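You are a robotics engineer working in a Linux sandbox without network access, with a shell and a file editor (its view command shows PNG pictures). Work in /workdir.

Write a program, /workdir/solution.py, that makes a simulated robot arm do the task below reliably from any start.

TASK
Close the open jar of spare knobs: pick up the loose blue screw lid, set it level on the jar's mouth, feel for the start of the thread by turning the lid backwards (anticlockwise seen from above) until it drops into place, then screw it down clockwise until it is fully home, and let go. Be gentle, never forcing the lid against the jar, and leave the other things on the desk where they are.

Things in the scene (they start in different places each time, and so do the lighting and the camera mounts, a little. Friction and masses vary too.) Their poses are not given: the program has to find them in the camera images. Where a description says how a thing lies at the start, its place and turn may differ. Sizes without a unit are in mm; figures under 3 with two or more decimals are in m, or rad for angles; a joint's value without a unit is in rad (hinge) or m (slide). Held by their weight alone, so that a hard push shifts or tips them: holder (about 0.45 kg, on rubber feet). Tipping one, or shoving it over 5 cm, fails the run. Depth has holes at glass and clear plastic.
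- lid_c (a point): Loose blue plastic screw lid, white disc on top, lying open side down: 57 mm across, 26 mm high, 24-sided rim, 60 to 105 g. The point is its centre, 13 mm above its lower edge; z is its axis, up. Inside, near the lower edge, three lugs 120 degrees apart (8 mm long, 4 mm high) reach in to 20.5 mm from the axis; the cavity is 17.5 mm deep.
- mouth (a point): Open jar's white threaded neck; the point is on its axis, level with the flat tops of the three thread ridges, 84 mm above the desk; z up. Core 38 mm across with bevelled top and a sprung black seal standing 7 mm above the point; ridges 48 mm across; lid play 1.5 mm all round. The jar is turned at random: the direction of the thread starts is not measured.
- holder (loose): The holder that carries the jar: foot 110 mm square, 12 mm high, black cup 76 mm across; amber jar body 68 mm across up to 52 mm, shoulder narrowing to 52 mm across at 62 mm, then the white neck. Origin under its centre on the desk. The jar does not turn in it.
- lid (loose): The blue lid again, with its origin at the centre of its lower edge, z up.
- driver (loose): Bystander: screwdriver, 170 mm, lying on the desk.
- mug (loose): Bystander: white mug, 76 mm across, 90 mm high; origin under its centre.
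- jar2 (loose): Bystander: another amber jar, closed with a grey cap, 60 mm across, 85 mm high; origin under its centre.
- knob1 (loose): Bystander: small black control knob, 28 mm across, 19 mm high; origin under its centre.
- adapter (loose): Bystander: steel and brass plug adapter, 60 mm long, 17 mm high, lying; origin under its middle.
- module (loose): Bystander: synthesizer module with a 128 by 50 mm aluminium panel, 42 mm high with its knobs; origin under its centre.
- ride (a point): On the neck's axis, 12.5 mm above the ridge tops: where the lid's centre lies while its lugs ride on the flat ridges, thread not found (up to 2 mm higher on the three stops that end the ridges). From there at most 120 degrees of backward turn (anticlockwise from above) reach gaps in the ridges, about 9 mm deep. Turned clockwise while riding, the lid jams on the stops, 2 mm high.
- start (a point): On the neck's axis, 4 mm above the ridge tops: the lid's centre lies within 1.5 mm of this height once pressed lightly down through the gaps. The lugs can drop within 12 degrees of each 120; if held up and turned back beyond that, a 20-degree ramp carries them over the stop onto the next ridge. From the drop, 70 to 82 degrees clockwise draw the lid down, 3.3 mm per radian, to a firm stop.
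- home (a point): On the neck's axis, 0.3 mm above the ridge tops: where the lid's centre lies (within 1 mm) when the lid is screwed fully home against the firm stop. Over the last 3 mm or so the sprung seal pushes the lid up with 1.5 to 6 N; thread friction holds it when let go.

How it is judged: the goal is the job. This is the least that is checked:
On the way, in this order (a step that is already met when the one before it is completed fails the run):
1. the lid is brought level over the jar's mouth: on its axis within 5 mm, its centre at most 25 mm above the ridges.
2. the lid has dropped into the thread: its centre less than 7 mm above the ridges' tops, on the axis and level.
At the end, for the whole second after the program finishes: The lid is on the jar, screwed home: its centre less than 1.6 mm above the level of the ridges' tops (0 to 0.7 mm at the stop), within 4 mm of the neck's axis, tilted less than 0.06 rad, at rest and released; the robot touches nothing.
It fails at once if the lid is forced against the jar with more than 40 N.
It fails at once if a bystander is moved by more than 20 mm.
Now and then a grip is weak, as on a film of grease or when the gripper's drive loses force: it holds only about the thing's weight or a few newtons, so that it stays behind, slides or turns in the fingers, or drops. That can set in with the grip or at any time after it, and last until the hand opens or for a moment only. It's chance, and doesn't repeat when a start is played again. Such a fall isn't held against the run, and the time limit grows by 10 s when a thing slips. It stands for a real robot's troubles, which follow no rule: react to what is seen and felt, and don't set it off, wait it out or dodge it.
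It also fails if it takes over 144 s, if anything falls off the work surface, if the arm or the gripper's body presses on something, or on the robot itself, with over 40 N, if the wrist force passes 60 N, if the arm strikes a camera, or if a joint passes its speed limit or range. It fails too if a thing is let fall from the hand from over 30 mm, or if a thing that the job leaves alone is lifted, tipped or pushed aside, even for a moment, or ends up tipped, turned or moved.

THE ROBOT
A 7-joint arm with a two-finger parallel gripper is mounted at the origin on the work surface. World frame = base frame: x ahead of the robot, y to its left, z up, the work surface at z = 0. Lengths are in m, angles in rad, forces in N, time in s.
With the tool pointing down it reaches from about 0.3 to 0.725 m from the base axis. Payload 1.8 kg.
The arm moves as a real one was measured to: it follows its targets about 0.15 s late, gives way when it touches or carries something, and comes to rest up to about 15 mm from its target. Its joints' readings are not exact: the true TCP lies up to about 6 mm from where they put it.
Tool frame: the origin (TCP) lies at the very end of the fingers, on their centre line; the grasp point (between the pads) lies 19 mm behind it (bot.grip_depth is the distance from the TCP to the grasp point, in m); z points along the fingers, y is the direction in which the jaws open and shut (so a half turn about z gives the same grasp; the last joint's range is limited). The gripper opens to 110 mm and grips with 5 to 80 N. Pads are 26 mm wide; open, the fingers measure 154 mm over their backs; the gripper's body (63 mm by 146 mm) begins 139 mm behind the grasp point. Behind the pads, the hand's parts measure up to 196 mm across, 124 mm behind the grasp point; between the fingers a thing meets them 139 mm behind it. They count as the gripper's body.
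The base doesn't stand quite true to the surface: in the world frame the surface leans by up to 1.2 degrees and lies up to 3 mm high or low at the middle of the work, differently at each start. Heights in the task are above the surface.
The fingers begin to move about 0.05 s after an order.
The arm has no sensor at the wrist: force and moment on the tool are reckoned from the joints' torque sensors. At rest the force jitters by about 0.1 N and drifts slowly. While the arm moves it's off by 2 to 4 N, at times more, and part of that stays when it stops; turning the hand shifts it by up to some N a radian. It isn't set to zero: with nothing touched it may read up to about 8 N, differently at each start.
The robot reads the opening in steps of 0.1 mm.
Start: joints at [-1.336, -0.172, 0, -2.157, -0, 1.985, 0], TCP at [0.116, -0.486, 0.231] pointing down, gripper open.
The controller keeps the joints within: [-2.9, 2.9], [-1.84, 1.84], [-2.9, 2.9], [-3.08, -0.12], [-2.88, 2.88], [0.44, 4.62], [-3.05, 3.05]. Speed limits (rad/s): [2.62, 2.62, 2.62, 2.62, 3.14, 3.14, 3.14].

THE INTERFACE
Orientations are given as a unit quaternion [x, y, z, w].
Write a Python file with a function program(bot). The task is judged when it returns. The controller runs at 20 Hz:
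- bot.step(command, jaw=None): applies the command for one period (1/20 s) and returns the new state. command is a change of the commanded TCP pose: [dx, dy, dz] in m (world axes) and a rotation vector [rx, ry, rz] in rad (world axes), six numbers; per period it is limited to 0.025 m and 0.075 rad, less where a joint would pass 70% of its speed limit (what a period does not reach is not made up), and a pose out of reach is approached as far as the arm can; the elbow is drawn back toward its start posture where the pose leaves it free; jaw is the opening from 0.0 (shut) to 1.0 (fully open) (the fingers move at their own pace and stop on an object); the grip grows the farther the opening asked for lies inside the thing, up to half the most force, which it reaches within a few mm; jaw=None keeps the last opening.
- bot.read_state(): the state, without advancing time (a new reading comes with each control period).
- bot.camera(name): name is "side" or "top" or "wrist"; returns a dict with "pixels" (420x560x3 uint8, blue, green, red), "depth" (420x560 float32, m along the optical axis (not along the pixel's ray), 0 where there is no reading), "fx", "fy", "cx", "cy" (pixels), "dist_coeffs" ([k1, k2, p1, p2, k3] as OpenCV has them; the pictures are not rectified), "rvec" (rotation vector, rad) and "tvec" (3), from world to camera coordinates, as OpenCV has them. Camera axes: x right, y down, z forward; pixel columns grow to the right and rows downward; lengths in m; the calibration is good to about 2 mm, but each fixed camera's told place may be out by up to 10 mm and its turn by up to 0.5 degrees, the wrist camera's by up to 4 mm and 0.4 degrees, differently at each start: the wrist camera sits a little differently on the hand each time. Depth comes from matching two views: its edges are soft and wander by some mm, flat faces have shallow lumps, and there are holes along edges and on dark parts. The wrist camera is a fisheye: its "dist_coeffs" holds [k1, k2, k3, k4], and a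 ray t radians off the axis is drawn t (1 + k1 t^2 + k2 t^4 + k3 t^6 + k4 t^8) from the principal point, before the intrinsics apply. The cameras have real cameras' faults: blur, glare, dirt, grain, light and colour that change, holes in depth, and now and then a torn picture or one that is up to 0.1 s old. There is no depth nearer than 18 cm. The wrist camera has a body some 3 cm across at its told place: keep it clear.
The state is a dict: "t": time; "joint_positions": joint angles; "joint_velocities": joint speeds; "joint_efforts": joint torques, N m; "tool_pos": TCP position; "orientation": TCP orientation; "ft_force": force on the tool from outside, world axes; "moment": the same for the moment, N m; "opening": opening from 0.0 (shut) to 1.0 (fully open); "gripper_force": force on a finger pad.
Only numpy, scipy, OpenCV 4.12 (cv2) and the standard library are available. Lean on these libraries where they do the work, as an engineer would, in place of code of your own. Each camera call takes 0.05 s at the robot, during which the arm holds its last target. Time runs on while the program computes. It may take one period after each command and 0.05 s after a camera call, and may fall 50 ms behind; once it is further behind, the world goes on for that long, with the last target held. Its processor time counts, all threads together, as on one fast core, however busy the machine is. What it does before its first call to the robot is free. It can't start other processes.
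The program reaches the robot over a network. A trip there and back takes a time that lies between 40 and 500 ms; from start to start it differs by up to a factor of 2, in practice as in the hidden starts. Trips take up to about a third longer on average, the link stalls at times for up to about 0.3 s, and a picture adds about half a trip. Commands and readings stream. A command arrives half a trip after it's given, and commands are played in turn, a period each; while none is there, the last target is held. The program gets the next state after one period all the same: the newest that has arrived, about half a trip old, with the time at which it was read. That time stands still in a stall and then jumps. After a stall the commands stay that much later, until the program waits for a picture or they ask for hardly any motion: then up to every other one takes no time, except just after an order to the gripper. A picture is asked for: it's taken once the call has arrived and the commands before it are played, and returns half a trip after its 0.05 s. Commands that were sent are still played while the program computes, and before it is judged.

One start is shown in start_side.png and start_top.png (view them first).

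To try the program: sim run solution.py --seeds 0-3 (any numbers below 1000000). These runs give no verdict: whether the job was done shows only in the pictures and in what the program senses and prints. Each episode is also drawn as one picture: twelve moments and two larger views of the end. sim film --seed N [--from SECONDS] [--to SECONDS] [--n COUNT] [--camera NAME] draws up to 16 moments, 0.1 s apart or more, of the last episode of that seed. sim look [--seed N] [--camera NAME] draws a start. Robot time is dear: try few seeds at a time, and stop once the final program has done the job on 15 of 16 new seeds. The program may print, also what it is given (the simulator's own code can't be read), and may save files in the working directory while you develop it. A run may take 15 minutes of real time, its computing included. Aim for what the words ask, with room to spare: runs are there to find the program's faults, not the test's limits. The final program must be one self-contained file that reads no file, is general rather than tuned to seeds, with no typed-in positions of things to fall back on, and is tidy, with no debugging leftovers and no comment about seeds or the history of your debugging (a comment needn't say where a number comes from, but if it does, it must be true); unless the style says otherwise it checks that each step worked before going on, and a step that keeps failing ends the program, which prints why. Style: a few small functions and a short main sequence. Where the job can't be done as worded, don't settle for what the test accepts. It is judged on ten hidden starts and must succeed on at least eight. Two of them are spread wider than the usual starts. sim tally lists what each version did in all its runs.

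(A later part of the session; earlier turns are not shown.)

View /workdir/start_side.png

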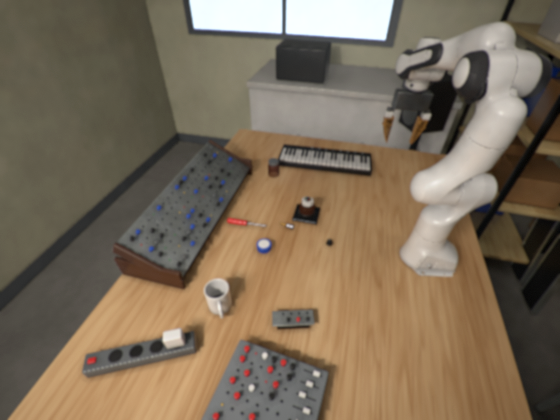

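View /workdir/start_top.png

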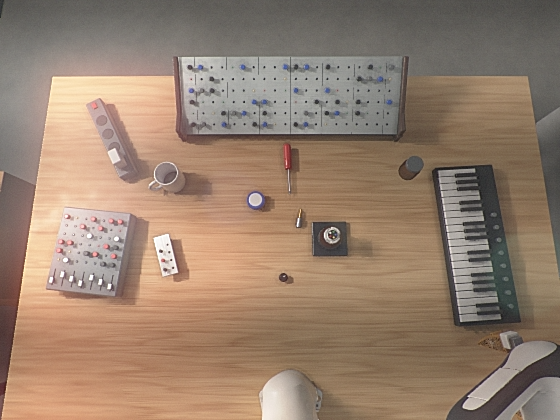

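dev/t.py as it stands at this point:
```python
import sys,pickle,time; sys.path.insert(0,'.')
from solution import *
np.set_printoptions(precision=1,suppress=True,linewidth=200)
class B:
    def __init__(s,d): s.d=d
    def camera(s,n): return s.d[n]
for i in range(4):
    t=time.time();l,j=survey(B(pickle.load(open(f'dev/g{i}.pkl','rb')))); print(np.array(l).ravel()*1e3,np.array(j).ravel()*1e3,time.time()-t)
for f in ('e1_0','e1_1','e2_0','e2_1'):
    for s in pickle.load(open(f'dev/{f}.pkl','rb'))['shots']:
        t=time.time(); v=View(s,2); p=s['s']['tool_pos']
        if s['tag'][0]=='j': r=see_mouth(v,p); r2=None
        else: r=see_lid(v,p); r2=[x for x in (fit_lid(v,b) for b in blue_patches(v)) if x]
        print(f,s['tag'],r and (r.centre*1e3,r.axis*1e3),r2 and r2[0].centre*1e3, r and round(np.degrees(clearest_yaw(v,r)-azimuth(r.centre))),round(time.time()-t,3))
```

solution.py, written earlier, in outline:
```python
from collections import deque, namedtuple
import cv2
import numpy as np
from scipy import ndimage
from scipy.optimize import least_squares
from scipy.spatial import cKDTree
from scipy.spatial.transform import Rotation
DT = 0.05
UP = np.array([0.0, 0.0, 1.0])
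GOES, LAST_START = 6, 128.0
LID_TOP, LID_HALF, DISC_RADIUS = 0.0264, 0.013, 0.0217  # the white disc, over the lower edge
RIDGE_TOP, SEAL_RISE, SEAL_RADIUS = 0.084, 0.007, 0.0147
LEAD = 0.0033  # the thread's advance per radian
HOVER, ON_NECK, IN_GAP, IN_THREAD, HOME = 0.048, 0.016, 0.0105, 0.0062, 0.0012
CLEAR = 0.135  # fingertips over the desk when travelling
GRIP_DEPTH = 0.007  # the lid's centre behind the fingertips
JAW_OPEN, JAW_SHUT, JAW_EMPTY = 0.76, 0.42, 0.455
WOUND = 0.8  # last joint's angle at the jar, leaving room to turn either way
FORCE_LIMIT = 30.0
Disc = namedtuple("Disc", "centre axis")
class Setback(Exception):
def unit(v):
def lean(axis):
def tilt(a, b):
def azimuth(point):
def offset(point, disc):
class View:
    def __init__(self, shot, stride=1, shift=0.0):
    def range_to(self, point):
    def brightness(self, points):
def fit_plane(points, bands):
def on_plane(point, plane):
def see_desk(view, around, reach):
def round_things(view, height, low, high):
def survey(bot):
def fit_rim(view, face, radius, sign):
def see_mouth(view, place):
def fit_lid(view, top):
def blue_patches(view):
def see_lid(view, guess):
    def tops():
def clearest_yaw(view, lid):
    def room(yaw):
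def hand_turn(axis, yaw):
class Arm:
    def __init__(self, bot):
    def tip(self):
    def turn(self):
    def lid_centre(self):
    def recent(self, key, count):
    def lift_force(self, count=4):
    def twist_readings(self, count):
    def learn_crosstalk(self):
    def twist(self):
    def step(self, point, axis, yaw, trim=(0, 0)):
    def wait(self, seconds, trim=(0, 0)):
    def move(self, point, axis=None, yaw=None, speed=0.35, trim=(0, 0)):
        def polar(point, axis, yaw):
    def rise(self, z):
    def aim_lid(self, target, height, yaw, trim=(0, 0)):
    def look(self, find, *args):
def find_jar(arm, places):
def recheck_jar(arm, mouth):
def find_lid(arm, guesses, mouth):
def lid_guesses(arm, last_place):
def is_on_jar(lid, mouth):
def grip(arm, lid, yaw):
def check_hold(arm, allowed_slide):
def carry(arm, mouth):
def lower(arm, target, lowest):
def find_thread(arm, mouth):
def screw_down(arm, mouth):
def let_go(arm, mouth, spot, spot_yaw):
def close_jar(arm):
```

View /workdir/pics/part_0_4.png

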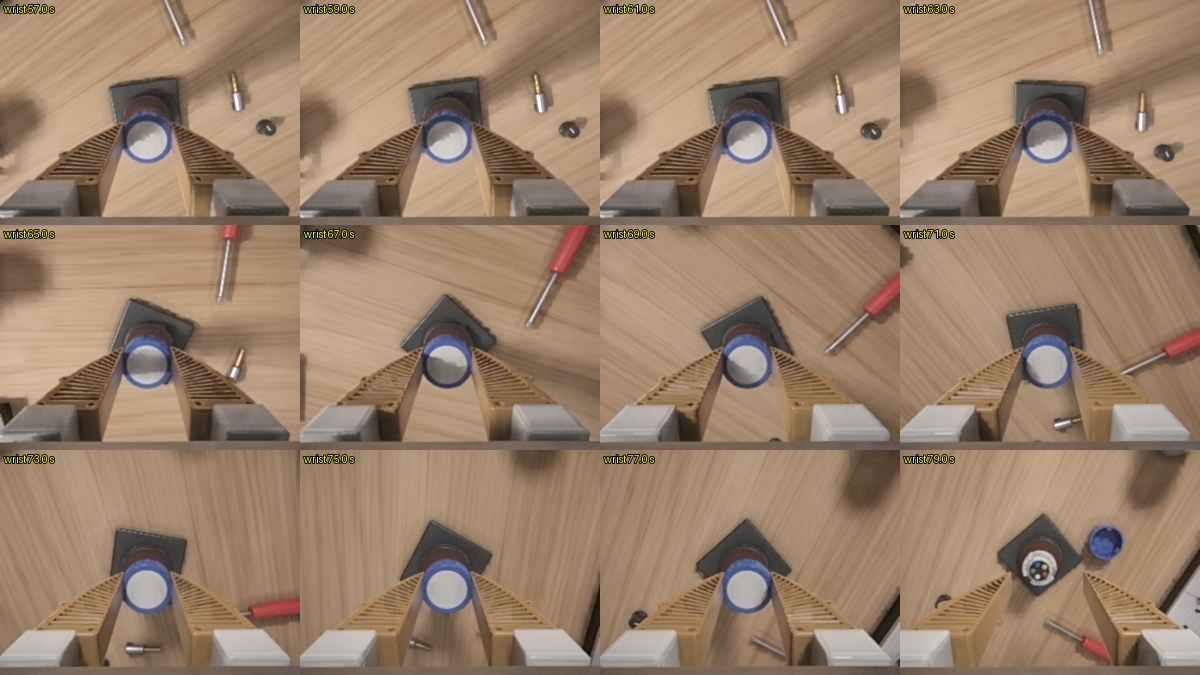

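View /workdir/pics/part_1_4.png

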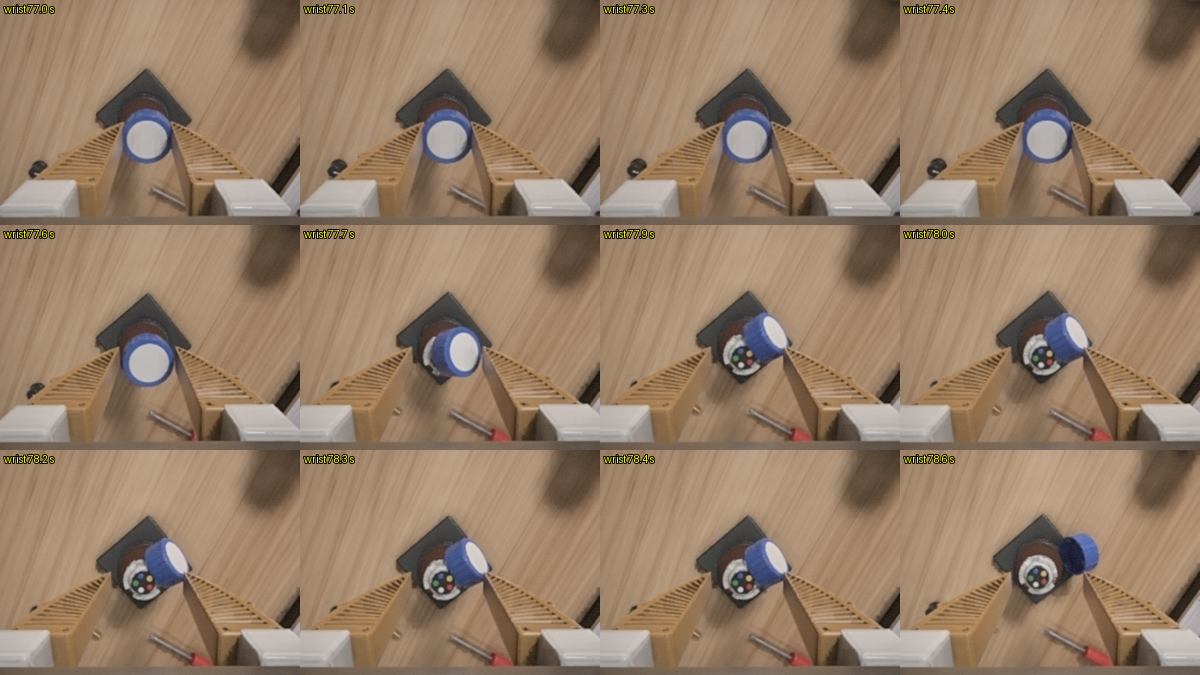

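```bash
cd /workdir; cat > dev/t.py <<'E'
import sys,pickle,time; sys.path.insert(0,'.')
from solution import *
np.set_printoptions(precision=1,suppress=True,linewidth=200)
info={0:([496.2,193.1,86.3],[-15.7,-3.8],[-3,-.2,-7.1],[2.3,-.9]),1:([549.5,-200.1,84.7],[-22,10.8],[-2.4,.2,-6.5],[-.7,.4]),2:([569.9,135.5,86.7],[.7,15.2],[-2.5,0,-5.8],[-1.9,.4]),3:([404.7,-232.1,78.5],[2.1,-1.4],[-2.9,-.2,-6.5],[-3.3,-1])}
for i,(c,n,h,sh) in info.items():
    d=pickle.load(open(f'dev/r{i}.pkl','rb')); c=np.array(c)/1e3; n=unit(np.r_[n,1000]); h=np.array(h)/1e3
    print(i)
    L=[l for l in d['log'] if l['tag']=='find_thread'][:310]
    for l in L[::12]:
        R=Rotation.from_quat(l['orientation']); p=lean(n).inv().apply(l['tool_pos']+R.apply(h)-c)
        print(f"{l['t']:.1f} q7 {np.degrees(l['joint_positions'][6]):.0f}",p*1e3,'tilt',(R.apply(-UP)-n)[:2]*1e3,'cmd-pos',(l['cp']-l['tool_pos'])*1e3,'F',l['ft_force'],'Mxy',l['moment'][:2]*10)
    for s in d['shots']:
        if s['name']=='wrist':
            R=Rotation.from_quat(s['s']['orientation']); v=View(s,2,R.apply(np.r_[sh,0]/1e3)); m=see_mouth(v,c); l=see_lid(v,s['s']['tool_pos'])
            if m: print('  mouth',s['tag'],(m.centre-c)*1e3,(m.axis-n)*1e3)
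            if l: print('  lid',s['tag'],'tilt in tool',R.inv().apply(l.axis)[:2]*1e3, 'vs desk',(l.axis-n)[:2]*1e3,'tool vs desk',(R.apply(-UP)-n)[:2]*1e3)
E
python3 dev/t.py
```

```text
0
38.0 q7 45 [ 0.2  0.7 12.1] tilt [-0.5 -1.4] cmd-pos [ 4.1  5.  -7. ] F [-1.5 -0.   1.5] Mxy [2.1 3.7]
38.6 q7 45 [ 0.2  0.7 12.1] tilt [-0.5 -1.4] cmd-pos [ 4.2  5.3 -7. ] F [-1.4 -0.2  1.6] Mxy [1.4 3.7]
39.1 q7 41 [ 0.6  1.3 12.1] tilt [-2.7 -2.3] cmd-pos [ 3.9  4.8 -7. ] F [-1.4  1.5 -0.2] Mxy [3.8 2.3]
39.8 q7 36 [ 0.5  1.3 12.1] tilt [-3.1 -2.4] cmd-pos [ 3.9  4.8 -7. ] F [-2.2 -0.6 -0.4] Mxy [5.6 2.7]
40.4 q7 30 [ 0.5  1.2 12.1] tilt [-3.4 -2.6] cmd-pos [ 3.9  4.9 -7. ] F [-1.3  0.4 -0.2] Mxy [5.4 3.8]
41.0 q7 24 [ 0.4  1.2 12.1] tilt [-3.6 -3.1] cmd-pos [ 3.8  4.9 -7. ] F [-1.4  2.3 -1.1] Mxy [6.  4.3]
41.6 q7 18 [ 0.4  1.1 12.1] tilt [-3.7 -3.4] cmd-pos [ 3.8  5.  -7. ] F [-0.8  0.3 -0.6] Mxy [6.3 5. ]
42.2 q7 12 [ 0.4  1.  12.1] tilt [-3.7 -4. ] cmd-pos [ 3.8  5.  -7. ] F [-2.9  1.3  0.9] Mxy [4.6 4.7]
42.7 q7 7 [ 0.4  1.  12.1] tilt [-3.6 -4.4] cmd-pos [ 3.8  5.  -7. ] F [-2.2  0.6  1.5] Mxy [4.8 5.5]
43.4 q7 1 [ 0.4  1.  12.1] tilt [-3.5 -4.8] cmd-pos [ 3.8  5.1 -7. ] F [-2.6  0.  -0.4] Mxy [6.1 5.9]
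44.0 q7 -5 [ 0.3  1.1 12.1] tilt [-3.3 -5.4] cmd-pos [ 3.8  4.9 -7. ] F [-2.2  1.1  0.6] Mxy [4.7 7.4]
44.6 q7 -11 [ 0.3  1.1 12.1] tilt [-3.1 -5.8] cmd-pos [ 3.7  4.9 -7. ] F [-3.9  1.   0.4] Mxy [4.7 7.4]
45.1 q7 -17 [ 0.2  1.5 11.7] tilt [-2.3 -6.7] cmd-pos [ 3.9  4.5 -6.6] F [-2.9  3.   0.3] Mxy [4.7 6.5]
45.8 q7 -23 [-0.3  1.2  4.2] tilt [ 1.7 -5.5] cmd-pos [ 4.5  4.6 -1.9] F [-0.4  0.3 -6.1] Mxy [2.5 2.7]
46.3 q7 -26 [-0.7  0.9  3.8] tilt [ 2.6 -5.2] cmd-pos [ 5.   4.7 -4.7] F [-1.  -0.2 -5.5] Mxy [1.  4.8]
  mouth find_jar [-0.   0.1 -0.1] [2.5 3.5 0. ]
  mouth find_jar [ 0.1 -0.1 -0.1] [-2.6  3.6 -0. ]
  lid find_jar tilt in tool [ 309.2 -267.3] vs desk [177.6 394.9] tool vs desk [29.1 15.6]
  mouth find_jar [-0.1  0.   0. ] [-4.  -1.  -0.1]
  lid find_jar tilt in tool [347.9 194. ] vs desk [179.8 387. ] tool vs desk [27.9 20.6]
  lid find_lid tilt in tool [39.4 -4.8] vs desk [19.8  8.9] tool vs desk [-19.8  10.4]
  lid carry tilt in tool [ 11.5 -17.8] vs desk [21.6 19.9] tool vs desk [3.9 8.1]
  lid find_thread tilt in tool [ 11.5 -18.8] vs desk [-2.8 13.7] tool vs desk [ 2.8 -7.6]
  lid find_lid tilt in tool [ 15.8 -42.7] vs desk [5.  3.9] tool vs desk [-32.8 -21.4]
1
50.6 q7 45 [-1.4  0.5 12.8] tilt [-4.9  1.3] cmd-pos [ 4.1 -3.3 -7.5] F [1.  0.9 6.7] Mxy [2.1 2.5]
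51.2 q7 45 [-1.4  0.5 12.8] tilt [-4.8  1.4] cmd-pos [ 4.3 -3.2 -7.4] F [1.1 0.9 6.5] Mxy [2.5 2.3]
51.8 q7 42 [-0.9  1.3 12.8] tilt [-3.9  5.9] cmd-pos [ 4.  -3.8 -7.5] F [-0.   1.9  6.9] Mxy [5.5 3.5]
52.4 q7 37 [-0.4  1.7 13. ] tilt [-6.  5.] cmd-pos [ 3.4 -4.2 -7.6] F [-0.1  2.3  9.1] Mxy [6.8 5. ]
53.0 q7 31 [ 0.2  1.5 13.2] tilt [-8.3  4.9] cmd-pos [ 2.7 -4.  -7.9] F [ 1.2 -0.1  6.4] Mxy [ 3.1 -1.1]
53.6 q7 25 [ 0.5  0.8 12.6] tilt [-9.8  5.4] cmd-pos [ 2.4 -3.2 -7.4] F [0.4 0.9 3.7] Mxy [3.7 0.2]
54.2 q7 19 [ 0.4  1.3 12. ] tilt [-9.2  5.2] cmd-pos [ 2.5 -3.7 -6.7] F [1.1 0.2 9. ] Mxy [2.6 0.8]
54.8 q7 13 [ 0.3  1.2 12. ] tilt [-9.3  5. ] cmd-pos [ 2.5 -3.7 -6.7] F [-0.3  1.6  8.3] Mxy [3.5 1.7]
55.4 q7 7 [ 0.2  1.1 12. ] tilt [-9.4  4.8] cmd-pos [ 2.6 -3.6 -6.7] F [-0.2  0.7  7.1] Mxy [3.1 2. ]
56.0 q7 2 [ 0.2  1.2 12. ] tilt [-9.5  4.5] cmd-pos [ 2.5 -3.6 -6.7] F [-0.7  1.8  7.2] Mxy [3.7 3.2]
56.6 q7 -4 [ 0.3  0.9 12.1] tilt [-9.9  4.5] cmd-pos [ 2.4 -3.3 -6.8] F [1.1 0.1 5.8] Mxy [2.3 1.4]
57.2 q7 -10 [ 0.4  1.  12.1] tilt [-10.    4.2] cmd-pos [ 2.3 -3.4 -6.8] F [0.5 1.1 6.7] Mxy [3.3 2.4]
57.8 q7 -16 [ 0.5  0.8 12.1] tilt [-10.2   4.1] cmd-pos [ 2.2 -3.2 -6.8] F [0.9 0.4 7.1] Mxy [2.1 0.1]
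58.4 q7 -21 [ 0.6  0.8 12.1] tilt [-10.3   4. ] cmd-pos [ 2.  -3.2 -6.8] F [-0.8  0.7  6.3] Mxy [2.5 2.2]
59.0 q7 -27 [ 0.7  0.7 12.1] tilt [-10.4   3.8] cmd-pos [ 1.9 -3.2 -6.8] F [-1.8  1.8  5.6] Mxy [3.1 2.6]
59.6 q7 -33 [ 0.8  0.7 12.1] tilt [-10.4   3.7] cmd-pos [ 1.7 -3.2 -6.8] F [-0.5 -0.5  7. ] Mxy [1.9 1.3]
60.2 q7 -39 [ 0.9  0.8 12. ] tilt [-10.2   3.4] cmd-pos [ 1.6 -3.3 -6.7] F [0.1 0.9 5.1] Mxy [4.1 0.4]
60.8 q7 -45 [ 1.   1.2 11.4] tilt [-9.5  3. ] cmd-pos [ 1.5 -3.7 -6.1] F [0.4 0.8 5.4] Mxy [ 3.7 -2. ]
61.4 q7 -51 [-1.4  1.2  4.8] tilt [-2.8  0.4] cmd-pos [ 4. -4. -3.] F [ 0.7  0.7 -0.1] Mxy [ 1.8 -0.9]
62.0 q7 -53 [-0.8  1.4  3.9] tilt [-3.6  0.4] cmd-pos [ 3.5 -4.3 -4.5] F [1.3 1.5 1.2] Mxy [ 4.1 -1.9]
  mouth find_jar [ 0.  -0.   0.1] [-1.7 -1.6 -0. ]
  mouth find_jar [-0.  0. -0.] [ 0.5 -2.2  0. ]
  mouth find_jar [-0.1  0.  -0.1] [ 2.5 -0.3  0.1]
  lid find_lid tilt in tool [-29.9 -11.4] vs desk [-9.8 -3.4] tool vs desk [22.3 -3.9]
  lid find_lid tilt in tool [27.1 24.1] vs desk [-8.5 -6.9] tool vs desk [-41.9   7.3]
  lid carry tilt in tool [1.7 2.4] vs desk [-16.9 -18.5] tool vs desk [-15.4 -15.9]
  lid find_thread tilt in tool [4.7 7.7] vs desk [ 3.8 -3.2] tool vs desk [-4.4  0.7]
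  lid find_lid tilt in tool [ 40.3 -18.5] vs desk [ 1.5 -1. ] tool vs desk [-38.2  18.6]
2
61.1 q7 46 [ 2.1 -0.9 12.7] tilt [-1.   5.5] cmd-pos [ 4.5  3.  -6. ] F [-3.  -1.6  4.7] Mxy [-1.5  7.1]
61.8 q7 46 [ 2.1 -0.7 12.7] tilt [-1.   5.5] cmd-pos [ 4.7  3.1 -6. ] F [-2.9 -2.2  4.8] Mxy [-3.6  6.9]
62.4 q7 41 [ 2.6  0.5 12.9] tilt [-3.5  4.9] cmd-pos [ 4.2  1.9 -6.2] F [-2.9 -0.6  3.8] Mxy [1.6 6. ]
63.0 q7 36 [ 2.8  0.7 12.7] tilt [-4.5  4.6] cmd-pos [ 3.9  1.8 -6.1] F [-3.2 -2.6  3.9] Mxy [-0.1  6.6]
63.5 q7 30 [ 3.2  2.3 12.6] tilt [-6.9  3.3] cmd-pos [ 3.4  0.2 -5.9] F [-0.6 -0.5  4.2] Mxy [3.8 2.8]
64.2 q7 24 [ 3.2  2.9 12.6] tilt [-7.3  2.8] cmd-pos [ 3.5 -0.5 -5.9] F [-0.1 -1.9  3.2] Mxy [2.5 1.7]
64.8 q7 18 [ 3.   2.8 12.5] tilt [-7.2  2.8] cmd-pos [ 3.6 -0.4 -5.8] F [-0.7  0.4  2.8] Mxy [5.3 3.8]
65.4 q7 13 [ 2.8  3.  12.4] tilt [-6.8  2.7] cmd-pos [ 3.8 -0.5 -5.7] F [-0.5  0.4  2.8] Mxy [5.  3.8]
66.0 q7 7 [ 1.9  2.8 11.7] tilt [-5.3  3. ] cmd-pos [ 4.7 -0.4 -5. ] F [-3.6 -0.5  5.7] Mxy [ 2. 12.]
66.6 q7 1 [ 1.9  2.8 11.7] tilt [-5.3  2.9] cmd-pos [ 4.6 -0.4 -5. ] F [-1.9 -0.1  4.9] Mxy [3.  9.3]
67.2 q7 -5 [ 1.9  2.9 11.7] tilt [-5.2  2.6] cmd-pos [ 4.6 -0.4 -5. ] F [-1.2 -1.7  5.6] Mxy [0.7 8.6]
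67.8 q7 -11 [ 1.9  2.8 11.7] tilt [-5.1  2.3] cmd-pos [ 4.5 -0.4 -5. ] F [-1.7 -0.1  6.6] Mxy [ 2.6 10.8]
68.3 q7 -16 [ 2.   2.8 11.7] tilt [-5.1  2.1] cmd-pos [ 4.4 -0.4 -5. ] F [-2.1 -1.   8.2] Mxy [ 0.5 11.9]
69.0 q7 -22 [ 2.1  2.9 11.7] tilt [-5.1  1.9] cmd-pos [ 4.3 -0.6 -5. ] F [-4.   1.3  7.9] Mxy [ 4.2 16. ]
69.6 q7 -28 [ 2.2  2.9 11.8] tilt [-5.   1.8] cmd-pos [ 4.2 -0.6 -5. ] F [-1.8 -0.8  9. ] Mxy [ 0.7 13.9]
70.2 q7 -34 [ 2.4  3.  11.8] tilt [-5.1  1.6] cmd-pos [ 4.  -0.7 -5.1] F [-2.6  0.4  9.1] Mxy [ 2.3 15.3]
70.8 q7 -40 [ 2.5  3.1 11.9] tilt [-5.2  1.5] cmd-pos [ 3.9 -0.8 -5.1] F [-1.6 -0.2  9.8] Mxy [ 0.8 15.6]
71.3 q7 -44 [ 2.7  3.2 11.9] tilt [-5.2  1.4] cmd-pos [ 3.7 -0.9 -5.2] F [-3.5 -0.8  8.6] Mxy [ 0.6 19.6]
72.0 q7 -51 [ 2.8  3.3 11.9] tilt [-5.1  1.3] cmd-pos [ 3.6 -1.1 -5.2] F [-4.2  1.8 11.1] Mxy [ 3.1 20.3]
72.6 q7 -57 [ 2.7  3.6 11.7] tilt [-4.7  1.3] cmd-pos [ 3.7 -1.4 -5. ] F [-2.8  2.3 10.2] Mxy [ 4.  18.8]
73.2 q7 -62 [ 2.5  3.5 11.8] tilt [-4.4  1.3] cmd-pos [ 3.8 -1.3 -5. ] F [-1.7  0.9 10.3] Mxy [ 1.6 17.5]
73.8 q7 -68 [ 2.7  3.1 12.1] tilt [-4.7  1.2] cmd-pos [ 3.6 -1.  -5.3] F [-2.2  4.7 10.2] Mxy [ 9.9 14.4]
74.4 q7 -74 [ 2.9  3.4 12.2] tilt [-4.9  1. ] cmd-pos [ 3.5 -1.4 -5.5] F [-5.5  3.9 10.3] Mxy [ 6.3 22.8]
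75.0 q7 -80 [ 3.   3.6 12.4] tilt [-5.   0.9] cmd-pos [ 3.4 -1.5 -5.6] F [-3.   4.6  9.4] Mxy [ 7.8 18.9]
75.6 q7 -86 [ 3.   4.7 12.6] tilt [-5.2  0.4] cmd-pos [ 3.3 -2.7 -5.8] F [-1.5  6.2  9.3] Mxy [12.4 11.9]
76.2 q7 -91 [ 3.2  5.2 12.7] tilt [-5.5  0.2] cmd-pos [ 3.1 -3.3 -6. ] F [-2.2  5.2  8.1] Mxy [11.9 13.7]
  mouth find_jar [-0.1  0.   0.1] [ 0.9 -1.4  0. ]
  mouth find_jar [-0.1  0.1  0.1] [ 1.2  0.5 -0. ]
  mouth find_jar [ 0.1  0.  -0. ] [ 0.3  1.7 -0. ]
  lid find_lid tilt in tool [16.9  4.4] vs desk [11.1  4.4] tool vs desk [-4.8 11.6]
  lid find_lid tilt in tool [ 38.5 -38.6] vs desk [14.5 -1.7] tool vs desk [-39.8  -5.9]
  lid find_lid tilt in tool [47.5  9.8] vs desk [11.8  8. ] tool vs desk [-36.2  15.3]
  lid carry tilt in tool [ 11.1 -14.2] vs desk [ 4.3 -6.4] tool vs desk [-12.6 -12.7]
  mouth find_lid [ 0.3 -0.2  0.1] [-0.1  1.9 -0. ]
  mouth find_lid [ 0.3 -0.2  0. ] [-0.5  2.1 -0. ]
  mouth find_lid [ 0.3 -0.2 -0. ] [-0.3  2.1 -0. ]
3
35.5 q7 45 [-0.6 -1.8 13. ] tilt [0.9 8.1] cmd-pos [ 4.8 -2.1 -8.3] F [ 0.8 -3.4  5.4] Mxy [-10.   -0.5]
36.1 q7 45 [-0.6 -1.7 13. ] tilt [1.  8.3] cmd-pos [ 5.1 -2.1 -8.3] F [ 0.8 -3.6  5.4] Mxy [-10.5  -0.3]
36.7 q7 41 [ 0.9 -1.6 13.1] tilt [-2.4 10.4] cmd-pos [ 3.6 -2.2 -8.5] F [ 1.4 -3.6  5.2] Mxy [-10.6  -2.8]
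37.3 q7 36 [ 2.2 -0.9 13.1] tilt [-4.5 11.8] cmd-pos [ 2.3 -2.8 -8.5] F [-0.8 -2.4  4.9] Mxy [-7.   3.7]
37.9 q7 30 [ 2.1  0.2 12.3] tilt [-3.9 11.7] cmd-pos [ 2.4 -3.9 -7.6] F [ 1.2 -1.6  7.7] Mxy [-2.9 -2.1]
38.5 q7 24 [ 2.1  0.4 12.3] tilt [-3.9 11.8] cmd-pos [ 2.4 -4.  -7.7] F [ 1.1 -2.   5.9] Mxy [-6.6 -1.5]
39.1 q7 18 [ 1.9  0.3 12.3] tilt [-4.  11.9] cmd-pos [ 2.6 -3.9 -7.7] F [ 1.  -1.5  6.5] Mxy [-2.9 -2.2]
39.7 q7 13 [ 1.9  0.3 12.4] tilt [-4.3 12.1] cmd-pos [ 2.5 -3.9 -7.7] F [ 0.5 -1.7  5.5] Mxy [-5.1 -0.7]
40.3 q7 7 [ 1.8  0.2 12.4] tilt [-4.4 12.2] cmd-pos [ 2.6 -3.7 -7.7] F [ 0.1 -2.4  7.6] Mxy [-2.5  0.2]
40.9 q7 1 [ 1.9  0.2 12.4] tilt [-4.6 12.3] cmd-pos [ 2.5 -3.7 -7.7] F [ 0.3 -2.   7.9] Mxy [-0.7 -0.2]
41.5 q7 -5 [ 1.9  0.1 12.4] tilt [-4.6 12.4] cmd-pos [ 2.5 -3.6 -7.7] F [ 1.  -1.6  8.2] Mxy [ 0.7 -2.1]
42.1 q7 -11 [ 2.   0.  12.4] tilt [-5.  12.3] cmd-pos [ 2.4 -3.5 -7.8] F [ 0.3 -1.8  6.4] Mxy [-3.6 -0.8]
42.7 q7 -17 [ 2.1  0.  12.5] tilt [-5.5 12. ] cmd-pos [ 2.2 -3.5 -7.8] F [-1.6 -2.7  7.2] Mxy [-4.9  5.7]
43.3 q7 -22 [ 2.2 -0.1 12.5] tilt [-5.7 11.6] cmd-pos [ 2.1 -3.4 -7.8] F [ 0.1 -3.5  6.9] Mxy [-8.7 -0.2]
43.9 q7 -28 [ 2.3 -0.1 12.5] tilt [-5.9 11.3] cmd-pos [ 2.  -3.3 -7.8] F [-1.  -3.6  8.2] Mxy [-8.3  3.6]
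44.5 q7 -34 [ 2.4 -0.2 12.5] tilt [-5.9 11.2] cmd-pos [ 1.8 -3.3 -7.8] F [-0.3 -4.7 10. ] Mxy [-10.6   2.8]
45.1 q7 -40 [ 2.5 -0.3 12.5] tilt [-6.  11.2] cmd-pos [ 1.7 -3.2 -7.8] F [-1.6 -2.8 10.2] Mxy [-7.3  5.2]
45.7 q7 -45 [ 2.8 -0.4 12.8] tilt [-6.5 11.4] cmd-pos [ 1.3 -3.1 -8.1] F [-1.4 -3.2 10.4] Mxy [-8.6  4.3]
46.3 q7 -51 [ 3.  -0.6 12.8] tilt [-6.8 11.1] cmd-pos [ 1.1 -2.9 -8.1] F [-1.7 -4.7 12.1] Mxy [-9.6  7.6]
46.9 q7 -57 [ 3.2 -0.8 12.9] tilt [-7.1 11. ] cmd-pos [ 0.9 -2.7 -8.2] F [-1.1 -5.2 11.2] Mxy [-12.4   3.3]
47.5 q7 -63 [ 3.4 -1.1 13. ] tilt [-7.4 10.9] cmd-pos [ 0.6 -2.5 -8.3] F [-1.3 -3.1  9.4] Mxy [-6.4  4.2]
48.1 q7 -69 [ 3.3 -1.1 12.7] tilt [-6.8 10.6] cmd-pos [ 0.7 -2.5 -8. ] F [-2.2 -2.4 11.8] Mxy [-3.4  9.3]
48.7 q7 -75 [ 3.5 -1.1 12.7] tilt [-6.7 10.5] cmd-pos [ 0.5 -2.4 -8. ] F [-3.8 -3.4 14.6] Mxy [-5.3 17.5]
49.3 q7 -81 [ 3.4 -1.1 12.7] tilt [-6.6 10.4] cmd-pos [ 0.5 -2.5 -8. ] F [-4.2 -4.7 12.4] Mxy [-10.   14.3]
49.9 q7 -86 [ 3.4 -1.1 12.6] tilt [-6.4 10.3] cmd-pos [ 0.5 -2.5 -7.9] F [-5.2 -6.3 15.3] Mxy [-15.3  23.3]
50.5 q7 -92 [ 3.4 -1.2 12.6] tilt [-6.3 10.2] cmd-pos [ 0.5 -2.5 -7.9] F [-2.6 -4.2 14.3] Mxy [-8.9 13.5]
  mouth find_jar [-0.1 -0.1 -0. ] [ 2.4  0.5 -0. ]
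  mouth find_jar [ 0.1 -0.   0.1] [0.  2.5 0. ]
  mouth find_jar [ 0.  -0.1  0.2] [-1.8  1.1  0. ]
  lid find_lid tilt in tool [10.5 -5.5] vs desk [-10.4  -4.2] tool vs desk [-18.7 -12.8]
  lid carry tilt in tool [-0.9 -1.7] vs desk [  3.5 -13.8] tool vs desk [  2.1 -15.1]
  lid find_lid tilt in tool [-15.6  38. ] vs desk [ 6.7 -5.5] tool vs desk [-25.4  20.2]
  lid find_thread tilt in tool [ 13.7 -25.7] vs desk [17.4  7.9] tool vs desk [-9.4 -3.6]
  lid find_lid tilt in tool [-17.3 -38.3] vs desk [3.4 3.6] tool vs desk [-37.8  11.6]
```

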